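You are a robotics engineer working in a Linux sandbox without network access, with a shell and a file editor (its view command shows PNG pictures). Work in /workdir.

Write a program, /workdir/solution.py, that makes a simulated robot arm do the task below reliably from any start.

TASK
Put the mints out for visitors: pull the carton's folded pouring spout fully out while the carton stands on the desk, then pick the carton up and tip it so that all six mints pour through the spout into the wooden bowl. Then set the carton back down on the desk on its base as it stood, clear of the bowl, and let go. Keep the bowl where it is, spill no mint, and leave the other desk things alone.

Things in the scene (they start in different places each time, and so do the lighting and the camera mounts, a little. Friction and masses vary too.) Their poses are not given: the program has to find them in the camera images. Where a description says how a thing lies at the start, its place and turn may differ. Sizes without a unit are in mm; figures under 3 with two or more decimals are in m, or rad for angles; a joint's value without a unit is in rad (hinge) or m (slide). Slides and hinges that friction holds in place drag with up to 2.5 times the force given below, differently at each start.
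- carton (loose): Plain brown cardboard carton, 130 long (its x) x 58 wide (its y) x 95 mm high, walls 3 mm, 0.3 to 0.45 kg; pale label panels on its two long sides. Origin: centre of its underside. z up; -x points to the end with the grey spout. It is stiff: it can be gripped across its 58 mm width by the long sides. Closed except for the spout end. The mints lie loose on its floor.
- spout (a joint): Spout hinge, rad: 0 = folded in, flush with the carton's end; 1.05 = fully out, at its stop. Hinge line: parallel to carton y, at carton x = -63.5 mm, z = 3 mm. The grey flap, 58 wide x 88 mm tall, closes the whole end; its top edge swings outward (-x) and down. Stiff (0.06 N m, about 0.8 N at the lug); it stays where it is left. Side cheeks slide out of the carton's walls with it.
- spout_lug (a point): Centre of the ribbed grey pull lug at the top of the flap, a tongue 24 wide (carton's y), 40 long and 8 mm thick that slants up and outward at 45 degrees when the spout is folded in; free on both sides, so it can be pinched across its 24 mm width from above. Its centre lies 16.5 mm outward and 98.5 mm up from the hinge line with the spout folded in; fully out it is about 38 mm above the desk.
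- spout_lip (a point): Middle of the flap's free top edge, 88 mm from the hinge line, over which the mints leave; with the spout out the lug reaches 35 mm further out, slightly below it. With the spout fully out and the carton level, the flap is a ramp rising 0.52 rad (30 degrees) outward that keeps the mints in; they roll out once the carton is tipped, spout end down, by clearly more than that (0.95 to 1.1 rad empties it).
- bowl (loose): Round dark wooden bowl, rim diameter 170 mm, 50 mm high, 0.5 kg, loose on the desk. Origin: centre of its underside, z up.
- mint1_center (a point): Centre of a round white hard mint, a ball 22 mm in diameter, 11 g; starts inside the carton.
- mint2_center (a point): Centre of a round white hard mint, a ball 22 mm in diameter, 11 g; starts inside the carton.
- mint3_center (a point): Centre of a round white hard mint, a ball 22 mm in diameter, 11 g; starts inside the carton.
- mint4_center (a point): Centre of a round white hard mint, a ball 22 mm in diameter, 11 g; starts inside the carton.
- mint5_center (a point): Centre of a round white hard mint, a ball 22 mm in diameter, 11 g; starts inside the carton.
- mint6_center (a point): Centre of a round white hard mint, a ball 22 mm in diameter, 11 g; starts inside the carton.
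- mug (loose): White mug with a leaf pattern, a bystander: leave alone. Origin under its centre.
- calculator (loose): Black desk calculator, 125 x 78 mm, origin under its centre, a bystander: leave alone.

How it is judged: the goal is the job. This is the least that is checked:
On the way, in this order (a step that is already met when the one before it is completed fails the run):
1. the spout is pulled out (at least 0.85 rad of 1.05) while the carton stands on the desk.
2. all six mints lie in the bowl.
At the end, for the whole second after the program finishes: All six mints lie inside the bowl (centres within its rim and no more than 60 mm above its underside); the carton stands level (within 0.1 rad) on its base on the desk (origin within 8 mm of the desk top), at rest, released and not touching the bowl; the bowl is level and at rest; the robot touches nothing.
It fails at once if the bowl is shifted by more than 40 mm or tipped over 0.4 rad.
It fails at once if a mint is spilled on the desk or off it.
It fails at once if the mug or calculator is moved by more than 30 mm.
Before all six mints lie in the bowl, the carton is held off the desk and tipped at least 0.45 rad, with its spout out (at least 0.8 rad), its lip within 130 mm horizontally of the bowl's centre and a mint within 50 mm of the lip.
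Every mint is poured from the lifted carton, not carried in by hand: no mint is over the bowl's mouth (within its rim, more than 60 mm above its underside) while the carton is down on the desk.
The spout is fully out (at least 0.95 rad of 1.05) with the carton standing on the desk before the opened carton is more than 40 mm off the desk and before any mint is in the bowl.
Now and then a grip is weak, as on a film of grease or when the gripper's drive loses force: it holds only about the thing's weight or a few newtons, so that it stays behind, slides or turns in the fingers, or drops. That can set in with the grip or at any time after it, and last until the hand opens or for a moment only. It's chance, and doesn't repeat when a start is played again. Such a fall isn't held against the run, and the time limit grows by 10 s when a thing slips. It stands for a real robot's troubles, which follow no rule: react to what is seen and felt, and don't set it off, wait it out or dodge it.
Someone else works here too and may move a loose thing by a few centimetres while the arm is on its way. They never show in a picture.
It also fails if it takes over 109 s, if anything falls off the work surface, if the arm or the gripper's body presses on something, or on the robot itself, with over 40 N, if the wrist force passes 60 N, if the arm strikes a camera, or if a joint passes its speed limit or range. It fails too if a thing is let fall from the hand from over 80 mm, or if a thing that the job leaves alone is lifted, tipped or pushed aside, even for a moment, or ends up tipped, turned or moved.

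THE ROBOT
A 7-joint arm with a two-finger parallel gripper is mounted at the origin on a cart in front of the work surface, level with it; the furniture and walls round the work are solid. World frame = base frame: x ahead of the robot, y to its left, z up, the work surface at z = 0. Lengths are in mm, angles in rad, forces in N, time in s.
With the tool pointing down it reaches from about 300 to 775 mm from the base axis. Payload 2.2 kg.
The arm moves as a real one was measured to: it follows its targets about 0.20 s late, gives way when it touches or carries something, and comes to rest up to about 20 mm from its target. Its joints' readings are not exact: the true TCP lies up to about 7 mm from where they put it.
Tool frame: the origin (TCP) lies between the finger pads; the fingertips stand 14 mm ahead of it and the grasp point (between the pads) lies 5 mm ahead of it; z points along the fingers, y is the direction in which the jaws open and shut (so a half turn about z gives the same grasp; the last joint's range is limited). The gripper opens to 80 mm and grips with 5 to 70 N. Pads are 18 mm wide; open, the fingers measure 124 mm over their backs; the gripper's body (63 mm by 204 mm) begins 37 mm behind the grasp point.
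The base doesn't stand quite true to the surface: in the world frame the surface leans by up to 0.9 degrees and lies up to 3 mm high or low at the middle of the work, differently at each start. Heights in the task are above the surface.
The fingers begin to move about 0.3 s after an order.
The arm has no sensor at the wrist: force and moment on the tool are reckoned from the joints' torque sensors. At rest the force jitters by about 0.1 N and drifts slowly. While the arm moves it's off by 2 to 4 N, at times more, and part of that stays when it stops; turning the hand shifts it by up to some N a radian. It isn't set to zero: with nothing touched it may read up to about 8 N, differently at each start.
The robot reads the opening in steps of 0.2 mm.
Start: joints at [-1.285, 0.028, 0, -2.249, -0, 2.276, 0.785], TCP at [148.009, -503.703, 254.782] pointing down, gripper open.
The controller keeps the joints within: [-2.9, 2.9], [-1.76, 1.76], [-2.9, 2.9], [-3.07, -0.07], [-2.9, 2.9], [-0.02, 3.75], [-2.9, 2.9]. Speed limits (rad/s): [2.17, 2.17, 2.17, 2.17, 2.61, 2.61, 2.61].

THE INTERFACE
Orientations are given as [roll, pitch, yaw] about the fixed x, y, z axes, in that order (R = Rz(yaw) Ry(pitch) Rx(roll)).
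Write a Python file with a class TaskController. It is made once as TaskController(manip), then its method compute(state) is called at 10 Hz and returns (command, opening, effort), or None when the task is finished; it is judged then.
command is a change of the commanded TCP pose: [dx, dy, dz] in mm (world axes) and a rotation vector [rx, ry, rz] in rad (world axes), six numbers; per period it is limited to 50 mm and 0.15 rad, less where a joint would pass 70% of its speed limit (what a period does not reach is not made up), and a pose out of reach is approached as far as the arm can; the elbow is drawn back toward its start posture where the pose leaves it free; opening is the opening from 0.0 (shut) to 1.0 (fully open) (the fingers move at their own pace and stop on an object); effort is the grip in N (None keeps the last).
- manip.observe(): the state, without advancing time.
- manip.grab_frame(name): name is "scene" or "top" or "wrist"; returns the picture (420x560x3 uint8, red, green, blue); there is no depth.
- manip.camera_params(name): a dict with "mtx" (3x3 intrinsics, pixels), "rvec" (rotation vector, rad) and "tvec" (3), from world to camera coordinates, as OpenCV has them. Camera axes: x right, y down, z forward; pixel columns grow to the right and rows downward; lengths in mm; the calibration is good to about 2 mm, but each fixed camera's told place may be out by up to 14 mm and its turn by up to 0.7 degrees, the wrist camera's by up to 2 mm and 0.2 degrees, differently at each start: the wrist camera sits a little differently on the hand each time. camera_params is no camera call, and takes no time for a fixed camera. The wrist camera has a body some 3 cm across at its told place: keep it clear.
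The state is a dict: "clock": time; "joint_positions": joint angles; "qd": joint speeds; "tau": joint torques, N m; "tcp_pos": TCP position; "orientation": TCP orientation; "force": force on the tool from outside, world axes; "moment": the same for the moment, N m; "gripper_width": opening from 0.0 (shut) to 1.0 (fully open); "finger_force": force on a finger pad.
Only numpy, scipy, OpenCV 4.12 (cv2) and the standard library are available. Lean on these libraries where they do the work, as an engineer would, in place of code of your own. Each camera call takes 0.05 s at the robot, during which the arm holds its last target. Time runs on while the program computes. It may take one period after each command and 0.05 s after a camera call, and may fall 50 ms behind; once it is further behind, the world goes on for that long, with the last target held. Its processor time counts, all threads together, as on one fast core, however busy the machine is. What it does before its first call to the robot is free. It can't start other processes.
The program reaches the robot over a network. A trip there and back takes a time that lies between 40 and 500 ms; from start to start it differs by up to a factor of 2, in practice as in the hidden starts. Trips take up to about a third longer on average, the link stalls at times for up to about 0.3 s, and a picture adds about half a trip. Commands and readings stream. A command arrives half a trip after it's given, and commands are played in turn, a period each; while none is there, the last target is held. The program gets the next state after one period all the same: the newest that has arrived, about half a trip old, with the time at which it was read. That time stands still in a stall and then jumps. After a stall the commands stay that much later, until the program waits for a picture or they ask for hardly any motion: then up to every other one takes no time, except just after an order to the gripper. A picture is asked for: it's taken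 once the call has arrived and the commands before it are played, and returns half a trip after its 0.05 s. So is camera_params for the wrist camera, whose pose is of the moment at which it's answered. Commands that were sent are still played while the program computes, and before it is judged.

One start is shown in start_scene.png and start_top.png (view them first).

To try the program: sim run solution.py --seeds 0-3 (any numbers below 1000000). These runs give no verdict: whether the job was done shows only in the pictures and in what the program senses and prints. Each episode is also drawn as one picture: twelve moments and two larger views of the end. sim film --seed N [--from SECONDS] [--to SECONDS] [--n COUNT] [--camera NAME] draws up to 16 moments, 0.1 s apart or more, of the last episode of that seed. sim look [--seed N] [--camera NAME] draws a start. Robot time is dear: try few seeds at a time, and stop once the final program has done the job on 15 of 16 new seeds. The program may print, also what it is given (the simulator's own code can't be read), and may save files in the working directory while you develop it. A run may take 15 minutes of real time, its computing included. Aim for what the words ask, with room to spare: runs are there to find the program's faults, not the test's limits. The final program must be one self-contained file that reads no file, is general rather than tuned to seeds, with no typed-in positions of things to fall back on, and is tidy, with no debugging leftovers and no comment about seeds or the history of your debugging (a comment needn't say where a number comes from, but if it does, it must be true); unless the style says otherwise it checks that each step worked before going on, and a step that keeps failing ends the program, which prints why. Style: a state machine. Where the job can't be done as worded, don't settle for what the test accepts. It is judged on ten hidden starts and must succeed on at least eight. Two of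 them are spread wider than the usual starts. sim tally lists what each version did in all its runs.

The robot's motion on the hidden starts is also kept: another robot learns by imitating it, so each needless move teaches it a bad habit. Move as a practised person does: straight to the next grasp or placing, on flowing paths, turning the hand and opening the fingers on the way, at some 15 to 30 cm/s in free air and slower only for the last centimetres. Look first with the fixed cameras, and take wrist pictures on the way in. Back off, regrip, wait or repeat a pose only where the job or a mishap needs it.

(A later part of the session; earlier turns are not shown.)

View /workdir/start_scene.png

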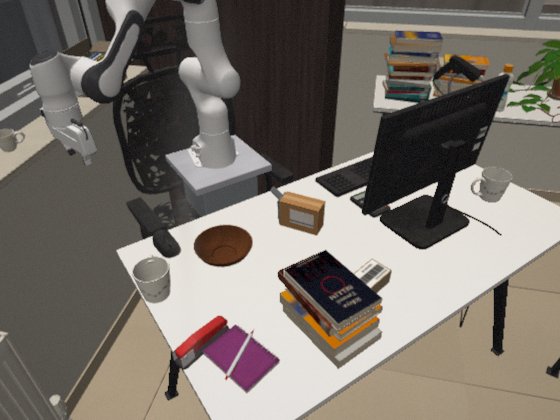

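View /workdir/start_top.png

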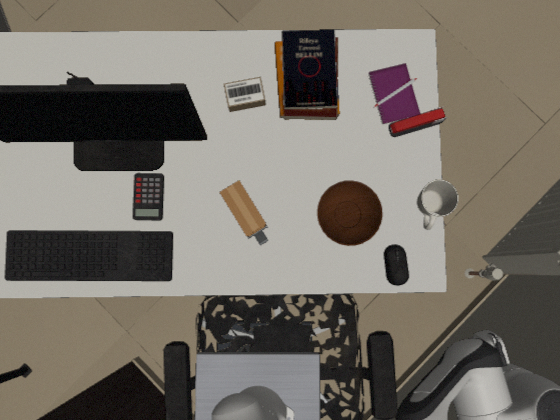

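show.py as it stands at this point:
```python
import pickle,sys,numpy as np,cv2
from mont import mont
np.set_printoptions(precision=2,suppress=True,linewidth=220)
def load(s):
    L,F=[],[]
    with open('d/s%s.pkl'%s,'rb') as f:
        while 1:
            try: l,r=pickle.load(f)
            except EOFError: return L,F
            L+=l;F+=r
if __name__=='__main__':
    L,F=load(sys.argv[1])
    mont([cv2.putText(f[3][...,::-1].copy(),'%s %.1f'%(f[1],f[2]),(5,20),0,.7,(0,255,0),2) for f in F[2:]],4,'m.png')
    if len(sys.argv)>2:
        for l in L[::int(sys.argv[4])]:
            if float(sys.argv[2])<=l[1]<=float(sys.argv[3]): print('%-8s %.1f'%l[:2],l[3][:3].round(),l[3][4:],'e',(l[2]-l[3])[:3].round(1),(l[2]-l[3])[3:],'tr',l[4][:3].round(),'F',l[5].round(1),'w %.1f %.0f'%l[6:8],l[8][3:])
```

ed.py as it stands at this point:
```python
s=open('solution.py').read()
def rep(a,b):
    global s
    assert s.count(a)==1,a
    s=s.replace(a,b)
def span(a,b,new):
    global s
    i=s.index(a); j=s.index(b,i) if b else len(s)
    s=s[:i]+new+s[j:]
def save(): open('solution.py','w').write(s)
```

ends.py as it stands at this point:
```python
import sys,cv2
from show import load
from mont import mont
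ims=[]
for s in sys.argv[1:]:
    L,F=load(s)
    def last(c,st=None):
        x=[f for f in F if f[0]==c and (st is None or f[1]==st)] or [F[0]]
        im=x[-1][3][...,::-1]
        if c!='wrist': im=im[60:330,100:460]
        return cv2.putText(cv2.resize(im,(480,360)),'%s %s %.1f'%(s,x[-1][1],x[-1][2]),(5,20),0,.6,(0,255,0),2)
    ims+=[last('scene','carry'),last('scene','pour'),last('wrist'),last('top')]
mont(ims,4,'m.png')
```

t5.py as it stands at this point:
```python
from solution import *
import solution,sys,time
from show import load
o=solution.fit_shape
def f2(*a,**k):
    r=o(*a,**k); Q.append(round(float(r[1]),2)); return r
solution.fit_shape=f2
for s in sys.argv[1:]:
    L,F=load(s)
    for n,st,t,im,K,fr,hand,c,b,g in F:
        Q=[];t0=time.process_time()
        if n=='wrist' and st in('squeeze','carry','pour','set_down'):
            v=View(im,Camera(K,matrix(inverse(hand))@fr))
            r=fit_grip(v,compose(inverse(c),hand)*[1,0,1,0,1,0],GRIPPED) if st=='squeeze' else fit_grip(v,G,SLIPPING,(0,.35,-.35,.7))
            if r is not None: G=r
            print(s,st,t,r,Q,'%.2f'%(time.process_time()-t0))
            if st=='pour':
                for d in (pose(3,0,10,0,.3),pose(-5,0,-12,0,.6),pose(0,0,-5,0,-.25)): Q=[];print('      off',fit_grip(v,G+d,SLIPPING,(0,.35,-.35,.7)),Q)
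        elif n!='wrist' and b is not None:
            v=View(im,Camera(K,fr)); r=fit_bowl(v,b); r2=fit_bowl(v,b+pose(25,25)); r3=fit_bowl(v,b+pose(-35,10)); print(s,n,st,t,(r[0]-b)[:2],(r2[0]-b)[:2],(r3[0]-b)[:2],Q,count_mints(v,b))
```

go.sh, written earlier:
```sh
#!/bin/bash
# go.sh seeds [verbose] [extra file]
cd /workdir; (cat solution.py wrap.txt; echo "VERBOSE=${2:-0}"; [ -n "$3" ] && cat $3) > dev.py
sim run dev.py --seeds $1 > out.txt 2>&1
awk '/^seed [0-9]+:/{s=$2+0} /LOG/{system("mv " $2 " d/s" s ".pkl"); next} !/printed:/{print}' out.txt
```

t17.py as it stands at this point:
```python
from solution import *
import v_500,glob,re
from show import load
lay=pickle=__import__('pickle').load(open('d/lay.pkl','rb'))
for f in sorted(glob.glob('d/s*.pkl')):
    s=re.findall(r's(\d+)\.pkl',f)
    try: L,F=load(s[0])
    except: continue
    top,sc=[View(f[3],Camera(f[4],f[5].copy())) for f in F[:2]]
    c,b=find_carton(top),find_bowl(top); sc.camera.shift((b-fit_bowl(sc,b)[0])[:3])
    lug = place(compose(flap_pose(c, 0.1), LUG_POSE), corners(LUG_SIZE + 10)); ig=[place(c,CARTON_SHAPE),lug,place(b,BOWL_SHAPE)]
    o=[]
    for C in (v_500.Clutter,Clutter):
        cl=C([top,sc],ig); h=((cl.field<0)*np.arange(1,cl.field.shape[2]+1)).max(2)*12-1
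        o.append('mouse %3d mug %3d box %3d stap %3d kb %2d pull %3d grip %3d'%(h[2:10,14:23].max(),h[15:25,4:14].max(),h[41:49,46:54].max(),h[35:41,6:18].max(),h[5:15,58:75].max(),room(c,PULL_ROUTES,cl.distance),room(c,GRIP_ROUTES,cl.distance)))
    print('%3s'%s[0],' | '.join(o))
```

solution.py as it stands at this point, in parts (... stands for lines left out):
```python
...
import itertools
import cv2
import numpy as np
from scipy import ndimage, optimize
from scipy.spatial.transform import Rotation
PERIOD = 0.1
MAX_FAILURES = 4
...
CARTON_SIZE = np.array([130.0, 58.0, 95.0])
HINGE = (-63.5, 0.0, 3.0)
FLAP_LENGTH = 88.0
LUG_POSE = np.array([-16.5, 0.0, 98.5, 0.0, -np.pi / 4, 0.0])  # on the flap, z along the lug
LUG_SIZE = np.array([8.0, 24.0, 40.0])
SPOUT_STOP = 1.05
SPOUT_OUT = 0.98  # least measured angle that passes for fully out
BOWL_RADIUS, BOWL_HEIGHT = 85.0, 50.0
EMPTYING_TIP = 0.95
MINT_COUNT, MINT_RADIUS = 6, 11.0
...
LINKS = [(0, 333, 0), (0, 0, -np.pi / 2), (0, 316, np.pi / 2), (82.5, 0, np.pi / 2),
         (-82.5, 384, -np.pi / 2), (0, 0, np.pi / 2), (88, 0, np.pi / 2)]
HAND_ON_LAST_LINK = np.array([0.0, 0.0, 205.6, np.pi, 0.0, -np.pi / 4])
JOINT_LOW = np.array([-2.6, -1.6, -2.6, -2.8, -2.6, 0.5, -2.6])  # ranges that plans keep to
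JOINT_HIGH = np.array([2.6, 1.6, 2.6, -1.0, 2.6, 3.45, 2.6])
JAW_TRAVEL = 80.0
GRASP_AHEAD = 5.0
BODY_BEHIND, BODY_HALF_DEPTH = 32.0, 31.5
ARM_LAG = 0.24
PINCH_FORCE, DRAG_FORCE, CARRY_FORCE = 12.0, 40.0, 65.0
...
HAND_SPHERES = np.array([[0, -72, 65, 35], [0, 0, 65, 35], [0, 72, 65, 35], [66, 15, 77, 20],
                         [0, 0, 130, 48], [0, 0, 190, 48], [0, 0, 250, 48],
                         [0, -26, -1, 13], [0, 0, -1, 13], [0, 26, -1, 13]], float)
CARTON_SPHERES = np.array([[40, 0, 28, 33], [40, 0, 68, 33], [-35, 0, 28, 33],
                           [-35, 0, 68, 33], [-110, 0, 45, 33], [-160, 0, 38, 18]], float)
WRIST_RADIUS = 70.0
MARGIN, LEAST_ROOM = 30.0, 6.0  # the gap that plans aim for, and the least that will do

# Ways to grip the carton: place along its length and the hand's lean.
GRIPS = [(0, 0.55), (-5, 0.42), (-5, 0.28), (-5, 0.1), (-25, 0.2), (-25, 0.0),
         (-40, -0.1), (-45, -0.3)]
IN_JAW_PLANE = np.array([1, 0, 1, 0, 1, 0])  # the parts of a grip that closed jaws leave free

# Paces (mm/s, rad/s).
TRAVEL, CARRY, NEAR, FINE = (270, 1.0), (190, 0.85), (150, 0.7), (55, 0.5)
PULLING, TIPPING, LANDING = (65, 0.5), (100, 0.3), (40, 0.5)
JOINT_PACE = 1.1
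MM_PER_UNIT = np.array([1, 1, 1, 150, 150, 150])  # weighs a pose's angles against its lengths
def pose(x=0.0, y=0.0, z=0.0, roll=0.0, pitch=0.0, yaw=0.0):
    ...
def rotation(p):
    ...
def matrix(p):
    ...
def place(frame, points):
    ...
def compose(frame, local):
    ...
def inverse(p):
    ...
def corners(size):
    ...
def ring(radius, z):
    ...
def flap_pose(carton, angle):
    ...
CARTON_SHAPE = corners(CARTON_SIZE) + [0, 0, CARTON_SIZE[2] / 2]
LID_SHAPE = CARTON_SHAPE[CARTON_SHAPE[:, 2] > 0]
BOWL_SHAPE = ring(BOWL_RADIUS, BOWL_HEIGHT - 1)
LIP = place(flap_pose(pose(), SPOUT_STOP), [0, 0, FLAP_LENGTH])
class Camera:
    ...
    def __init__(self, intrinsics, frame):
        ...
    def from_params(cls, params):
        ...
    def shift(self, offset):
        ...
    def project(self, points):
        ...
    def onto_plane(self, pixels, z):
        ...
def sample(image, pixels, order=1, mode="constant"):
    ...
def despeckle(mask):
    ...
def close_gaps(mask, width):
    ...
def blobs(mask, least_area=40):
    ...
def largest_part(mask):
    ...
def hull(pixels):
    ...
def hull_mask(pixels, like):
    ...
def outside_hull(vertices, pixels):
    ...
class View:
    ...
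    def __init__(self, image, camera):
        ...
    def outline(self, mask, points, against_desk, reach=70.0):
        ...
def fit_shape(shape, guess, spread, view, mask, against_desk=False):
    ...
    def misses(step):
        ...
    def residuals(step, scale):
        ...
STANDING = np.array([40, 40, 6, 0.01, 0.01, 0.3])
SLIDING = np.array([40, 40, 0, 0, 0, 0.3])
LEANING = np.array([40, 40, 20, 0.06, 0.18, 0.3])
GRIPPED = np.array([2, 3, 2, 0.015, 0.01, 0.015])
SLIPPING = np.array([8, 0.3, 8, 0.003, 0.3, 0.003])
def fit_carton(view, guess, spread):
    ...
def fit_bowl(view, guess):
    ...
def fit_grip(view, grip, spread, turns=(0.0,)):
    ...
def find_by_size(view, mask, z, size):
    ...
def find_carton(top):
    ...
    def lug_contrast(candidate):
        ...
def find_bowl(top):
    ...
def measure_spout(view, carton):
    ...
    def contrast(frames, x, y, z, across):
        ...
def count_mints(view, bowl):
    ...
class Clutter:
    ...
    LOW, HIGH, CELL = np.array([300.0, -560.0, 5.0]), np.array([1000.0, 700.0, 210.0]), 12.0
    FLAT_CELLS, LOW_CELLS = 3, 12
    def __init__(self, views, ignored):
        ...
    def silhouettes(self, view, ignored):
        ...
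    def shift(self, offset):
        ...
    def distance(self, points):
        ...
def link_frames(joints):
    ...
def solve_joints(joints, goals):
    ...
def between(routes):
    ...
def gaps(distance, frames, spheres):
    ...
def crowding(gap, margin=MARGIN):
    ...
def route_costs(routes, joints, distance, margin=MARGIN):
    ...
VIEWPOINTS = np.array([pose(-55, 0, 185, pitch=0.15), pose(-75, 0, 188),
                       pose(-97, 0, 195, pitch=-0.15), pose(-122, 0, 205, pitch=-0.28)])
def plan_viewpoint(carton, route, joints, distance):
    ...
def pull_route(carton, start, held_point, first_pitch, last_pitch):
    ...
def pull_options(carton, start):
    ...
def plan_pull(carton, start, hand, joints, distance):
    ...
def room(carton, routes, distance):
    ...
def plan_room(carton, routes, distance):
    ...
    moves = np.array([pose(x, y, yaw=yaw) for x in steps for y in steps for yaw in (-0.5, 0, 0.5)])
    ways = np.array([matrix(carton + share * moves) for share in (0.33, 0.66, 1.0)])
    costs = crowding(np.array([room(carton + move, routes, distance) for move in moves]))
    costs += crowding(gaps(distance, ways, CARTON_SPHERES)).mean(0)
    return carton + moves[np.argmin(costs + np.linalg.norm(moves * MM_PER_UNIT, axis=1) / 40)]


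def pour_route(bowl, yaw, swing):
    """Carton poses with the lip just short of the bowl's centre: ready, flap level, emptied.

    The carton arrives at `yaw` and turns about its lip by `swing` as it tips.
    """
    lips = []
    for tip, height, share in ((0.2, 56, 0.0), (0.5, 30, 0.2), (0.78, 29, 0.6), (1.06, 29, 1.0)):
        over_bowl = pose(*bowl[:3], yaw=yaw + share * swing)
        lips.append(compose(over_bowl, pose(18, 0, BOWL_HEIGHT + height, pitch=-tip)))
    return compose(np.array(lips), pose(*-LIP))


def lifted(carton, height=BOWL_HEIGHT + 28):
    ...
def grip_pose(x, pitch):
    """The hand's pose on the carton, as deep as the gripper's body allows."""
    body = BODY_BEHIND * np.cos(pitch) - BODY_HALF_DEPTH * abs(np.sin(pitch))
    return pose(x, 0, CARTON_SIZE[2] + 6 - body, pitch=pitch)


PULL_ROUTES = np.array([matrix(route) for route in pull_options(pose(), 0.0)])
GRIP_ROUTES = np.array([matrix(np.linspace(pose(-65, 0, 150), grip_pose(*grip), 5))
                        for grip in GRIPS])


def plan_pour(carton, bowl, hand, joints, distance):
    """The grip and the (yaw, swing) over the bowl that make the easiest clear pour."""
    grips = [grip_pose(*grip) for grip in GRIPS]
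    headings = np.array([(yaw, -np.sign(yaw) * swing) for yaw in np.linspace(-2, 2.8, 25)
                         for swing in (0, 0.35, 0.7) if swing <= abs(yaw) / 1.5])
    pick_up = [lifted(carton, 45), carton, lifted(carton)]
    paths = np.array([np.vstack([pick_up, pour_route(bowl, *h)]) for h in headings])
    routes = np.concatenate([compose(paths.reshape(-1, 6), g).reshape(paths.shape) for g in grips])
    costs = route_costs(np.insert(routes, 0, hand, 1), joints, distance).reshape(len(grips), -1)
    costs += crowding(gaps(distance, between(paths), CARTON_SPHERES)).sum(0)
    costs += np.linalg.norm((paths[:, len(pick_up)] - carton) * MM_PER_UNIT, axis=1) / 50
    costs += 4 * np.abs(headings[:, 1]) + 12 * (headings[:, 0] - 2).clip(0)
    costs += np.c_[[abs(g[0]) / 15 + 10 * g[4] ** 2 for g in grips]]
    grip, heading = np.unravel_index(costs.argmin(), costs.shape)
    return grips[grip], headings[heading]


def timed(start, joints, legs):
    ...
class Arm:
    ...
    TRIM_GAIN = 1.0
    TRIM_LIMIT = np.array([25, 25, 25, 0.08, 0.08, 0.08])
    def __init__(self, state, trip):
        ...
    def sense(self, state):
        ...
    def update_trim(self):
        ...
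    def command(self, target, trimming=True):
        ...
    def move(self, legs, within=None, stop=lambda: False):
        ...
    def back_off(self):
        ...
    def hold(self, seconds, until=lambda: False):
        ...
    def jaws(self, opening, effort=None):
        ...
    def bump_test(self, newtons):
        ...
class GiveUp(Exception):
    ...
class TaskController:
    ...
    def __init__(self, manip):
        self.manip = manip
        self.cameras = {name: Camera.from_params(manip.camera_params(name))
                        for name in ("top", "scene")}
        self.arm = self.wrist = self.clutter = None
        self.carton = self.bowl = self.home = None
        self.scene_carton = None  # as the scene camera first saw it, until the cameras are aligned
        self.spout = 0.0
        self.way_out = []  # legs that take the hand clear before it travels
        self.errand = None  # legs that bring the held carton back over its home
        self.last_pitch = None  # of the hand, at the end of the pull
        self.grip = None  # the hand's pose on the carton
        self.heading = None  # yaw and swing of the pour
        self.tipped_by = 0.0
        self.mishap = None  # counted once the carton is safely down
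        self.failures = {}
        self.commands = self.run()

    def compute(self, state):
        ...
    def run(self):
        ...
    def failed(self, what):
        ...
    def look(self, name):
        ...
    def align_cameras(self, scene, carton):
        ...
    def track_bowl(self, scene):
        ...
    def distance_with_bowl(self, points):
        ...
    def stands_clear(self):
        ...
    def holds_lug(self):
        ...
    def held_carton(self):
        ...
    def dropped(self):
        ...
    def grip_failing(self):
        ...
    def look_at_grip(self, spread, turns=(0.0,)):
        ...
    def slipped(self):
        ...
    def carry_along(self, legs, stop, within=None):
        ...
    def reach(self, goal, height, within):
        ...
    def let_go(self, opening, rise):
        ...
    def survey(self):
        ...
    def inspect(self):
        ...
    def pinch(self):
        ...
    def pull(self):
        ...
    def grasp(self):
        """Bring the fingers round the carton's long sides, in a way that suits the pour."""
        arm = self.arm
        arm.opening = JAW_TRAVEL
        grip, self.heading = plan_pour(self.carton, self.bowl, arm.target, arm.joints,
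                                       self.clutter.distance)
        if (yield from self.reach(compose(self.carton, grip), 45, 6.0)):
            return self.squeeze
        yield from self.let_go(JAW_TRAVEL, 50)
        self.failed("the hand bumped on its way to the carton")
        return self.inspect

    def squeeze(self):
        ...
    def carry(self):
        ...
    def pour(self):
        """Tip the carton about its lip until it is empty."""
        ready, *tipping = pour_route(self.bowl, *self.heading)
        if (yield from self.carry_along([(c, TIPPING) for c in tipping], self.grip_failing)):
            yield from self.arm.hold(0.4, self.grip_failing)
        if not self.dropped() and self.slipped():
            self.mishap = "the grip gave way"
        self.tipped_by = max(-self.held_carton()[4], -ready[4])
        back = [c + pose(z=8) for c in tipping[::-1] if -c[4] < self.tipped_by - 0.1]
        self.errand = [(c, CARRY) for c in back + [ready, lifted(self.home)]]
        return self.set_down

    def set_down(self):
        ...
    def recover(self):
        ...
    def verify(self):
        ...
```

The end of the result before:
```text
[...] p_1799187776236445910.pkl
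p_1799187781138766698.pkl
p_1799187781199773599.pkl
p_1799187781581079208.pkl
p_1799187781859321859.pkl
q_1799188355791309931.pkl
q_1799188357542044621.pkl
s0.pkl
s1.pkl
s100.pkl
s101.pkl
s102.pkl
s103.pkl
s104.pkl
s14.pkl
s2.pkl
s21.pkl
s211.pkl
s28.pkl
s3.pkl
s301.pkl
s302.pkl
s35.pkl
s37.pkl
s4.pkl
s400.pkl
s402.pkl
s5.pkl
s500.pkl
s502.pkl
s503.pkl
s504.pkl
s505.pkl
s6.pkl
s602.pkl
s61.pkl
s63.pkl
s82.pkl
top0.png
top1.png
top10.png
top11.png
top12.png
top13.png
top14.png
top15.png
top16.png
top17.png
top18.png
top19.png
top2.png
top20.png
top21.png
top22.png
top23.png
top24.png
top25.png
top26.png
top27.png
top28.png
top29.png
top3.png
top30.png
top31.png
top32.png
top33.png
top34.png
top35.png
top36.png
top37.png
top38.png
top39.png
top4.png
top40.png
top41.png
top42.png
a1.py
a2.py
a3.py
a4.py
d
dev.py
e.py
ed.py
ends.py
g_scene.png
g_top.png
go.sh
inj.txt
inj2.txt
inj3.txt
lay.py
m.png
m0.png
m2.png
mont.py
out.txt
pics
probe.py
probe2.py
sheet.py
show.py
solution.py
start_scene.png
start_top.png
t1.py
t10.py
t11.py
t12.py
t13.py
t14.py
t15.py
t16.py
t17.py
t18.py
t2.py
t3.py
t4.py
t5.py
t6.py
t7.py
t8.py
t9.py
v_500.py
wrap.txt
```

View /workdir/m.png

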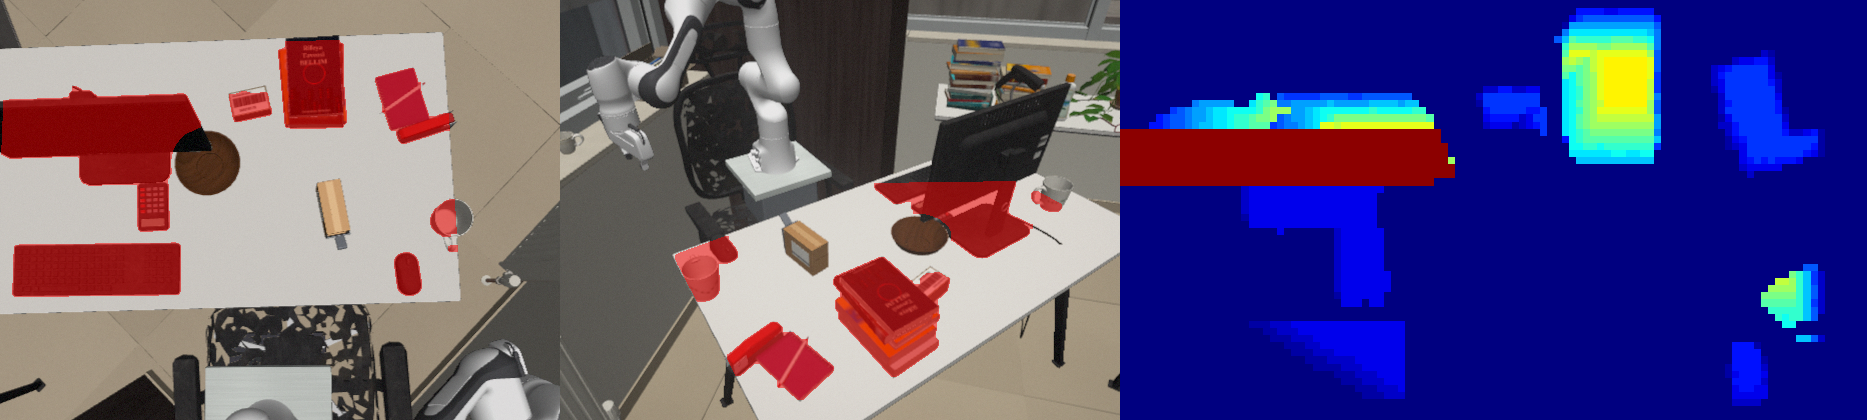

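```bash
cd /workdir && cat > t19.py <<'EOF'
from solution import *
from show import load
import pickle
np.set_printoptions(precision=2,suppress=True,linewidth=200)
def cm(s):
    L,F=load(s); top,sc=[View(f[3],Camera(f[4],f[5].copy())) for f in F[:2]]
    c,b=find_carton(top),find_bowl(top); sc.camera.shift((b-fit_bowl(sc,b)[0])[:3])
    lug = place(compose(flap_pose(c, 0.1), LUG_POSE), corners(LUG_SIZE + 10))
    return L,c,b,Clutter([top,sc],[place(c,CARTON_SHAPE),lug,place(b,BOWL_SHAPE)])
if __name__=='__main__':
  for s in (602,3,61,502):
    L,c,b,cl=cm(s); m=cl.field[...,-1]<0
    print(s,b[:2],[(300+12*r,-560+12*int(m[r].argmax())) for r in range(len(m)) if m[r].any()])
  L,c,b,cl=cm(602); q,h=L[0][8],L[0][2]
  v=plan_viewpoint(c,[h],q,cl.distance)
  for f in between(np.array([h,v])[None]): q=solve_joints(q[None],f)[0][0]
  print(plan_pour(c,b,v,q,cl.distance))
  lo,hi=np.array([695,125,120]),np.array([760,700,450]); D=lambda p:np.linalg.norm(p-p.clip(lo,hi),axis=-1)
  for off in ((0,0),(-15,-10),(-22,-12),(-25,0),(0,-25)):
    R=[]
    for g in GRIPS:
      for y in np.linspace(-2,2.8,25):
        for sw in (0,.35,.7,1.0):
          P=np.vstack([lifted(c),pour_route(b+pose(*off),y,-np.sign(y)*sw)]); H=between(compose(P,grip_pose(*g))[None]); C=between(P[None])
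          R.append((min(gaps(D,H,HAND_SPHERES).min(),gaps(D,C,CARTON_SPHERES).min()),min(gaps(cl.distance,H,HAND_SPHERES).min(),gaps(cl.distance,C,CARTON_SPHERES).min()),*g,y,sw))
    R=np.array(R); print(off); print(R[np.argsort(-R[:,0])[:4]]); N=R[R[:,4]<0]; print(N[np.argsort(-N[:,0])[:2]])
EOF
python3 t19.py
```

```text
602 [662.66 142.27] [(696, 172), (708, 136), (720, 136), (732, 148), (744, 148), (756, 148), (768, 160), (780, 160)]
3 [501.35  25.26] [(660, 112), (672, 112), (684, 112), (696, 124), (708, 124), (720, 136), (732, 136), (744, 148), (756, 148), (768, 148), (780, 160)]
61 [648.17 105.84] [(672, 148), (684, 136), (696, 124), (708, 124), (720, 124), (732, 136), (744, 136), (756, 148), (768, 148), (780, 148), (792, 160)]
502 [604.62  68.34] [(672, 112), (684, 112), (696, 124), (708, 124), (720, 136), (732, 148), (744, 148), (756, 160), (768, 160), (780, 172), (792, 172)]
(array([ 0.  ,  0.  , 90.18,  0.  ,  0.55,  0.  ]), array([-1.8 ,  0.35]))
(0, 0)
[[-29.86 -26.48   0.     0.55  -2.     0.35]
 [-32.37 -37.37   0.     0.55  -1.8    0.  ]
 [-33.41 -22.81   0.     0.55  -1.6    0.  ]
 [-34.52 -28.45  -5.     0.42  -2.     0.35]]
[[-29.86 -26.48   0.     0.55  -2.     0.35]
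 [-32.37 -37.37   0.     0.55  -1.8    0.  ]]
(-15, -10)
[[-17.37 -22.37   0.     0.55  -1.8    0.  ]
 [-19.86 -14.86   0.     0.55  -2.     0.35]
 [-23.02 -28.02  -5.     0.42  -1.8    0.  ]
 [-23.21 -25.67   0.     0.55   2.8    0.35]]
[[-17.37 -22.37   0.     0.55  -1.8    0.  ]
 [-19.86 -14.86   0.     0.55  -2.     0.35]]
(-22, -12)
[[-10.37 -15.37   0.     0.55  -1.8    0.  ]
 [-16.02 -21.02  -5.     0.42  -1.8    0.  ]
 [-16.93 -21.93   0.     0.55   2.4    0.  ]
 [-17.39 -18.67   0.     0.55   2.8    0.35]]
[[-10.37 -15.37   0.     0.55  -1.8    0.  ]
 [-16.02 -21.02  -5.     0.42  -1.8    0.  ]]
(-25, 0)
[[-18.82 -23.82  -5.     0.28   2.4    0.  ]
 [-19.58 -13.69   0.     0.55  -1.8    0.  ]
 [-20.26 -18.93   0.     0.55   2.4    0.  ]
 [-21.27 -26.27   0.     0.55  -2.     0.  ]]
[[-19.58 -13.69   0.     0.55  -1.8    0.  ]
 [-21.27 -26.27   0.     0.55  -2.     0.  ]]
(0, -25)
[[-17.81 -22.81   0.     0.55  -1.6    0.  ]
 [-18.54 -23.54  -5.     0.42  -1.6    0.  ]
 [-19.17 -24.17  -5.     0.28  -1.6    0.  ]
 [-19.3  -13.67   0.     0.55  -1.8    0.35]]
[[-17.81 -22.81   0.     0.55  -1.6    0.  ]
 [-18.54 -23.54  -5.     0.42  -1.6    0.  ]]
```

```bash
cd /workdir && cp solution.py v_600.py && cat > e.py <<'EOF'
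from ed import *
rep('''GRIPS = [(0, 0.55), (-5, 0.42), (-5, 0.28), (-5, 0.1), (-25, 0.2), (-25, 0.0),
         (-40, -0.1), (-45, -0.3)]''','''GRIPS = [(38, 0.65), (35, 0.45), (0, 0.55), (-5, 0.42), (-5, 0.28), (-5, 0.1), (-25, 0.2),
         (-25, 0.0), (-40, -0.1), (-45, -0.3)]''')
rep('''    body = BODY_BEHIND * np.cos(pitch) - BODY_HALF_DEPTH * abs(np.sin(pitch))
    return pose(x, 0, CARTON_SIZE[2] + 6 - body, pitch=pitch)
''','''    gap, c, s = 6.0, np.cos(pitch), np.sin(pitch)
    edge_over_lid = BODY_BEHIND * c - BODY_HALF_DEPTH * abs(s) - gap
    face_over_corner = (BODY_BEHIND - gap - abs(s) * CARTON_SIZE[0] / 2 + s * x) / c
    return pose(x, 0, CARTON_SIZE[2] - max(edge_over_lid, face_over_corner), pitch=pitch)
''')
rep('''def pour_route(bowl, yaw, swing):
    """Carton poses with the lip just short of the bowl's centre: ready, flap level, emptied.
''','''def pour_route(bowl, yaw, swing, short):
    """Carton poses with the lip `short` of the bowl's centre: ready, flap level, emptied.
''')
rep("pose(18, 0, BOWL_HEIGHT + height","pose(short, 0, BOWL_HEIGHT + height")
rep('''"""The grip and the (yaw, swing) over''','''"""The grip and the (yaw, swing, short) over''')
rep('''    headings = np.array([(yaw, -np.sign(yaw) * swing) for yaw in np.linspace(-2, 2.8, 25)
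                         for swing in (0, 0.35, 0.7) if swing <= abs(yaw) / 1.5])
''','''    headings = np.array([(yaw, -np.sign(yaw) * swing, short) for yaw in np.linspace(-2, 2.8, 25)
                         for swing, short in POURS if swing <= abs(yaw) / 1.5])
''')
rep("costs += 4 * np.abs(headings[:, 1]) + 12 * (headings[:, 0] - 2).clip(0)","costs += 12 * (headings[:, 0] - 2).clip(0) + 4 * np.abs(headings[:, 1]) + headings[:, 2] / 3")
rep('''IN_JAW_PLANE =''','''# Ways to pour: the carton's swing about its lip, and how far the lip is short of the bowl's centre.
POURS = [(0.0, 18), (0.35, 18), (0.7, 18), (0.0, 38)]
IN_JAW_PLANE =''')
rep("# yaw and swing of the pour","# yaw, swing and lip's place for the pour")
save()
EOF
python3 e.py; awk 'length>100' solution.py; cat > t20.py <<'EOF'
from t19 import *
import solution,v_600,time
L,c,b,cl=cm(3); q0,h=L[0][8],L[0][2]
B={'mon':([695,125,120],[760,700,450]),'book':([770,-210,0],[1000,-55,150]),'mug':([492,-495,0],[578,-405,110]),'box':([795,-15,0],[880,90,55]),'stap':([725,-480,0],[800,-345,45]),'mouse':([335,-385,0],[435,-325,35])}
def gap(fr,sp):
    c=sp[:,:3]@fr[...,:3,:3].swapaxes(-1,-2)+fr[...,None,:3,3]
    return min((int((np.linalg.norm(c-c.clip(*v),axis=-1)-sp[:,3]).min()),k) for k,v in B.items())
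def go(q,r):
    Q=[]
    for f in between(np.array(r)[None]): q=solve_joints(q[None],f)[0][0];Q.append(q)
    return np.array(Q),gap(between(np.array(r)[None]),HAND_SPHERES)
cl.shift([4.4,6.7,0])
cases=[(s,c,b,cl) for s,(c,b) in pickle.load(open('d/lay.pkl','rb')).items()]+[(s,)+cm(s)[1:] for s in (602,61)]
for s,c,b,cl in cases:
    v=plan_viewpoint(c,[h],q0,cl.distance); q=go(q0,[h,v])[0][-1]; o=[];T=[]
    for M in (v_600,solution):
        t=time.process_time(); g,y=M.plan_pour(c,b,v,q,cl.distance); t=time.process_time()-t
        P=np.vstack([c,lifted(c),M.pour_route(b,*y)]); Q,g2=go(q,np.vstack([v,compose(P,g)])); g3=gap(between(P[None]),CARTON_SPHERES)
        o.append('grip %3d %.2f yaw %4.1f %4.1f q4 %.1f q6 %.1f %s'%(g[0],g[4],y[0],y[1],Q[:,3].max(),Q[:,5].min(),min(g2,g3)))
    if o[0]!=o[1] or min(g2,g3)[0]<15: print('%3d'%s,c[:2].round(),b[:2].round(),' | '.join(o),y[2])
print(t)
import glob,re
for st in('carry','pour'):
  o=[]
  for f in glob.glob('d/s*.pkl'):
    try: L,F=load(re.findall(r's(\d+)\.pkl',f)[0])
    except: continue
    P=[l for l in L if l[0]==st]
    if P: o.append(max(np.linalg.norm(l[5]-P[0][5]) for l in P))
  print(st,np.sort(o))
EOF
python3 t20.py
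```

```text
  1 [ 525. -199.] [653.  45.] grip   0 0.55 yaw -1.6  0.7 q4 -1.6 q6 1.7 (13, 'mon') | grip  38 0.65 yaw -1.6  0.0 q4 -1.3 q6 1.5 (42, 'mon') 38.0
  2 [ 528. -184.] [612.  54.] grip   0 0.55 yaw -1.2  0.0 q4 -1.5 q6 1.7 (26, 'mon') | grip  35 0.45 yaw -1.2  0.0 q4 -1.5 q6 1.8 (43, 'mon') 18.0
  9 [ 578. -252.] [678.  11.] grip   0 0.55 yaw -1.8  0.7 q4 -1.3 q6 1.6 (21, 'book') | grip  38 0.65 yaw -2.0  0.3 q4 -0.9 q6 1.3 (34, 'mouse') 18.0
 12 [ 533. -204.] [614.  55.] grip   0 0.55 yaw -1.2  0.0 q4 -1.5 q6 1.7 (25, 'mon') | grip  35 0.45 yaw -1.2  0.0 q4 -1.5 q6 1.8 (43, 'mon') 18.0
 14 [ 523. -231.] [594.  75.] grip   0 0.55 yaw -1.4  0.0 q4 -1.6 q6 1.7 (26, 'mon') | grip  35 0.45 yaw -1.2  0.0 q4 -1.6 q6 1.8 (27, 'mon') 18.0
 18 [ 494. -219.] [570.  94.] grip  -5 0.10 yaw  2.4 -0.0 q4 -1.7 q6 1.5 (47, 'mon') | grip  38 0.65 yaw -1.4  0.0 q4 -1.5 q6 1.6 (45, 'mon') 18.0
 24 [ 545. -174.] [568.  82.] grip  -5 0.10 yaw  2.4 -0.0 q4 -1.7 q6 1.5 (49, 'mon') | grip  38 0.65 yaw -1.4  0.0 q4 -1.3 q6 1.4 (55, 'mon') 18.0
 26 [ 484. -245.] [594.  69.] grip   0 0.55 yaw -1.4  0.0 q4 -1.8 q6 1.7 (31, 'mon') | grip  35 0.45 yaw -1.2  0.0 q4 -1.6 q6 1.8 (32, 'mon') 18.0
 28 [690.  50.] [ 484. -226.] grip   0 0.55 yaw  0.6 -0.0 q4 -0.9 q6 1.5 (-32, 'mon') | grip   0 0.55 yaw  0.6 -0.0 q4 -0.9 q6 1.5 (-32, 'mon') 18.0
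 29 [ 642. -109.] [607.  84.] grip   0 0.55 yaw -1.4  0.0 q4 -1.2 q6 1.5 (12, 'mon') | grip  -5 0.28 yaw  2.6 -0.0 q4 -1.6 q6 1.5 (32, 'mon') 38.0
 37 [ 495. -177.] [607.  92.] grip   0 0.55 yaw -1.4  0.0 q4 -1.7 q6 1.8 (5, 'mon') | grip  38 0.65 yaw -1.4  0.0 q4 -1.5 q6 1.6 (33, 'mon') 18.0
 39 [ 566. -130.] [574. 122.] grip   0 0.55 yaw  2.4 -0.0 q4 -1.6 q6 1.6 (36, 'mon') | grip  38 0.65 yaw -1.4  0.0 q4 -1.2 q6 1.4 (34, 'mon') 38.0
 52 [ 551. -308.] [639.  12.] grip -45 -0.30 yaw  2.8 -0.7 q4 -1.1 q6 1.2 (18, 'mon') | grip -25 0.00 yaw  2.8 -0.0 q4 -1.0 q6 1.0 (27, 'mon') 38.0
 55 [ 547. -237.] [566.  73.] grip  -5 0.10 yaw  2.4 -0.0 q4 -1.7 q6 1.5 (51, 'mon') | grip  35 0.45 yaw -1.2  0.0 q4 -1.5 q6 1.7 (42, 'mon') 18.0
 61 [ 626. -185.] [646. 109.] grip   0 0.55 yaw -2.0  0.7 q4 -1.2 q6 1.5 (-22, 'mon') | grip   0 0.55 yaw -1.4  0.0 q4 -1.1 q6 1.5 (3, 'mon') 38.0
 63 [641.  84.] [ 623. -287.] grip -45 -0.30 yaw  1.4 -0.0 q4 -1.1 q6 1.4 (7, 'mon') | grip -45 -0.30 yaw  1.4 -0.0 q4 -1.1 q6 1.4 (7, 'mon') 18.0
 64 [631.  56.] [ 596. -187.] grip -45 -0.30 yaw  1.0 -0.0 q4 -1.9 q6 2.1 (42, 'book') | grip -45 -0.30 yaw  1.0 -0.0 q4 -1.9 q6 2.2 (42, 'book') 18.0
 66 [644.  67.] [ 624. -318.] grip -45 -0.30 yaw  1.4 -0.0 q4 -0.9 q6 1.3 (25, 'mon') | grip -45 -0.30 yaw  1.4 -0.0 q4 -1.0 q6 1.3 (25, 'mon') 18.0
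 78 [ 557. -334.] [539.   6.] grip -45 -0.30 yaw  1.2 -0.0 q4 -2.0 q6 1.9 (9, 'mug') | grip -45 -0.30 yaw  1.2 -0.0 q4 -2.0 q6 1.9 (5, 'mug') 18.0
 81 [ 530. -305.] [561.  46.] grip -45 -0.30 yaw  2.0 -0.0 q4 -1.7 q6 1.4 (36, 'mouse') | grip -45 -0.30 yaw  2.0 -0.0 q4 -1.7 q6 1.4 (34, 'mug') 18.0
 82 [ 616. -318.] [548.  21.] grip   0 0.55 yaw -1.0  0.0 q4 -1.0 q6 1.5 (18, 'mug') | grip  -5 0.42 yaw -1.0  0.0 q4 -1.2 q6 1.7 (18, 'mug') 18.0
 83 [ 570. -165.] [627.  61.] grip   0 0.55 yaw -1.8  0.7 q4 -1.5 q6 1.6 (11, 'mon') | grip  38 0.65 yaw -1.6  0.7 q4 -1.2 q6 1.4 (21, 'mon') 18.0
 92 [ 606. -337.] [575. -77.] grip  -5 0.42 yaw -1.0  0.0 q4 -1.0 q6 1.5 (9, 'mug') | grip  -5 0.42 yaw -1.0  0.0 q4 -1.0 q6 1.5 (9, 'mug') 18.0
 93 [ 569. -342.] [665.  20.] grip -45 -0.30 yaw  2.0 -0.0 q4 -1.1 q6 1.3 (-26, 'mon') | grip -45 -0.30 yaw  2.8 -0.7 q4 -0.9 q6 1.1 (0, 'mon') 18.0
 95 [ 522. -301.] [653. 148.] grip   0 0.55 yaw -1.8  0.3 q4 -1.4 q6 1.6 (-35, 'mon') | grip  38 0.65 yaw  2.6 -0.0 q4 -1.0 q6 1.3 (-9, 'mug') 38.0
 97 [ 615. -157.] [594.  57.] grip   0 0.55 yaw -1.2  0.0 q4 -1.2 q6 1.5 (28, 'mon') | grip  -5 0.42 yaw -1.2  0.0 q4 -1.4 q6 1.7 (40, 'mon') 38.0
602 [ 536. -173.] [663. 142.] grip   0 0.55 yaw -1.8  0.3 q4 -1.6 q6 1.7 (-35, 'mon') | grip  38 0.65 yaw -1.6  0.0 q4 -1.3 q6 1.5 (-15, 'mon') 38.0
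 61 [ 624. -186.] [648. 106.] grip   0 0.55 yaw -1.4  0.0 q4 -1.2 q6 1.5 (-11, 'mon') | grip   0 0.55 yaw -1.4  0.0 q4 -1.1 q6 1.5 (2, 'mon') 38.0
0.32149964200000625
carry [ 0.18  0.55  4.46  5.35  5.37  5.78  6.04  6.07  6.17  6.51  6.66  6.72  7.09  7.14  7.14  7.16  7.17  7.18  7.23  7.38  7.51  7.66  7.84  7.88  8.13  8.57  9.04 12.35]
pour [2.13 2.3  2.56 2.6  2.71 2.78 2.8  2.84 2.95 3.11 3.13 3.3  3.3  3.32 3.54 3.6  4.05 4.1  4.13 4.17 4.79 4.84 5.08 5.09 5.22 6.12]
```

```bash
cd /workdir && cat > e.py <<'EOF'
from ed import *
rep("                        for grip in GRIPS])","                        for grip in GRIPS if grip[0] <= 0])  # rear grips may be out of reach")
rep("def plan_pour(carton, bowl, hand, joints, distance):","def plan_pour(carton, spout, bowl, hand, joints, distance):")
rep("    grips = [grip_pose(*grip) for grip in GRIPS]\n","    foremost = -np.inf if spout >= SPOUT_OUT else -25  # a folded spout's lug is in the hand's way\n    grips = [grip_pose(x, pitch) for x, pitch in GRIPS if x >= foremost]\n")
rep('''plan_pour(self.carton, self.bowl, arm.target, arm.joints,
''','''plan_pour(self.carton, self.spout, self.bowl, arm.target, arm.joints,
''')
rep('''        if (yield from self.carry_along([(c, TIPPING) for c in tipping], self.grip_failing)):
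            yield from self.arm.hold(0.4, self.grip_failing)
''','''        bumped = self.arm.bump_test(14)
        legs = [(carton, TIPPING) for carton in tipping]
        if (yield from self.carry_along(legs, lambda: self.grip_failing() or bumped())):
            yield from self.arm.hold(0.4, self.grip_failing)
        elif bumped():
            self.mishap = "the arm met something while pouring"
            yield from self.arm.back_off()
''')
save()
EOF
python3 e.py; awk 'length>100' solution.py; python3 -m pyflakes solution.py; ./go.sh 602,2,9 0 | grep -v drawn; python3 ends.py 602 2 9;  python3 t5.py 602 2 9 | grep -v -e scene -e top
```

View /workdir/m.png

```text
seed 602: ran (35.35 s, 0.33 s of it while the program computed)
  peaks (forces smoothed over 0.04 s; joint_speed as a share of its limit): {'wrist_N': 11.49, 'joint_speed': 0.47}
      4.1 inspect  w 79.9 carton [ 548.96 -171.55    3.37   -0.01   -0.      0.19] spout 0.125
      6.6 pinch    w 23.7 pitch 0.25 0.0
     10.5 pull     w 36.9 
     12.8 inspect  w 44.0 carton [ 549.6  -172.75    2.36   -0.01   -0.      0.2 ] spout 1.040
     15.0 grasp    w 79.9 
     16.2 squeeze  w 57.0 grip [42.54 -0.82 79.69 -0.    0.64  0.02] heading [-1.6  0.  38. ] bowl [675.92 143.99   3.37]
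     20.3 carry    w 57.0 
     24.6 pour     w 57.0 
     31.1 set_down w 70.3 
     33.5 inspect  w 79.9 carton [ 553.88 -168.53    2.35   -0.01   -0.01    0.18] spout 1.045
    Done: all the mints are in the bowl and the carton is back.
     33.9 verify   w 79.9 
seed 2: ran (35.33 s, 0.47 s of it while the program computed)
  peaks (forces smoothed over 0.04 s; joint_speed as a share of its limit): {'wrist_N': 9.02, 'joint_speed': 0.42}
      4.4 inspect  w 79.9 carton [ 526.07 -184.36   -1.75   -0.01   -0.01    0.22] spout 0.055
      7.2 pinch    w 23.7 pitch 0.25 0.0
     11.2 pull     w 32.1 
     13.6 inspect  w 44.0 carton [ 526.27 -187.5    -2.94   -0.     -0.01    0.22] spout 1.045
     15.8 grasp    w 79.9 
     17.1 squeeze  w 57.0 grip [36.67  0.43 78.87 -0.    0.45  0.02] heading [-1.2  0.  18. ] bowl [612.31  55.34  -1.75]
     20.9 carry    w 57.0 
     25.2 pour     w 57.0 
     31.1 set_down w 66.2 
     33.4 inspect  w 79.9 carton [ 527.45 -186.96   -2.36   -0.     -0.01    0.21] spout 1.045
    Done: all the mints are in the bowl and the carton is back.
     33.9 verify   w 79.9 
seed 9: ran (40.11 s, 0.42 s of it while the program computed)
  peaks (forces smoothed over 0.04 s; joint_speed as a share of its limit): {'wrist_N': 6.32, 'joint_speed': 0.52}
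      4.7 inspect  w 79.9 carton [ 576.27 -252.18    1.06   -0.01    0.      0.26] spout 0.085
      8.9 pinch    w 23.7 pitch -0.50 -0.5
     13.0 pull     w 37.4 
     16.1 inspect  w 44.0 carton [ 577.63 -252.95    0.57   -0.01    0.01    0.29] spout 1.025
     18.1 grasp    w 79.9 
     19.6 squeeze  w 57.0 grip [ 1.58  0.9  89.14 -0.    0.55 -0.  ] heading [-1.6  0.7 18. ] bowl [678.86   8.98   1.06]
     24.0 carry    w 57.0 
     29.3 pour     w 57.0 
     35.7 set_down w 70.3 
     38.0 inspect  w 79.9 carton [ 579.97 -253.73    0.19   -0.01    0.      0.29] spout 1.030
    Done: all the mints are in the bowl and the carton is back.
     38.7 verify   w 79.9 
3 run
602 squeeze 16.2417 [42.54 -0.82 79.69 -0.    0.64  0.02] [1.0] 0.04
602 carry 20.3 [42.46 -0.76 79.73 -0.    0.64  0.02] [0.89] 0.03
602 pour 24.5833 [42.58 -0.78 79.63 -0.    0.64  0.02] [0.71] 0.04
      off [42.59 -0.79 79.64 -0.    0.64  0.02] [0.71]
      off [42.59 -0.79 79.62 -0.    0.64  0.02] [0.71]
      off [42.58 -0.78 79.63 -0.    0.64  0.02] [0.71]
2 squeeze 17.0917 [36.67  0.43 78.87 -0.    0.45  0.02] [0.99] 0.04
2 carry 20.8833 [36.78  0.55 79.08  0.    0.46  0.02] [0.99] 0.04
2 pour 25.2167 [36.68  0.46 79.31  0.    0.45  0.02] [0.84] 0.04
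      off [36.68  0.46 79.3   0.    0.45  0.02] [0.84]
      off [36.67  0.47 79.28  0.    0.45  0.02] [0.84]
      off [36.68  0.46 79.3   0.    0.45  0.02] [0.84]
9 squeeze 19.575 [ 1.57  0.91 89.16 -0.01  0.55 -0.  ] [0.99] 0.04
9 carry 24.0167 [ 1.55  1.03 89.21 -0.    0.55 -0.  ] [0.98] 0.04
9 pour 29.3333 [ 1.62  0.98 89.12 -0.    0.54 -0.  ] [0.98] 0.04
      off [ 1.66  0.95 89.08 -0.    0.54 -0.  ] [0.98]
      off [ 1.68  0.93 89.04 -0.    0.54  0.  ] [0.0, 0.98]
      off [ 1.61  0.99 89.13 -0.    0.54 -0.  ] [0.98]
```

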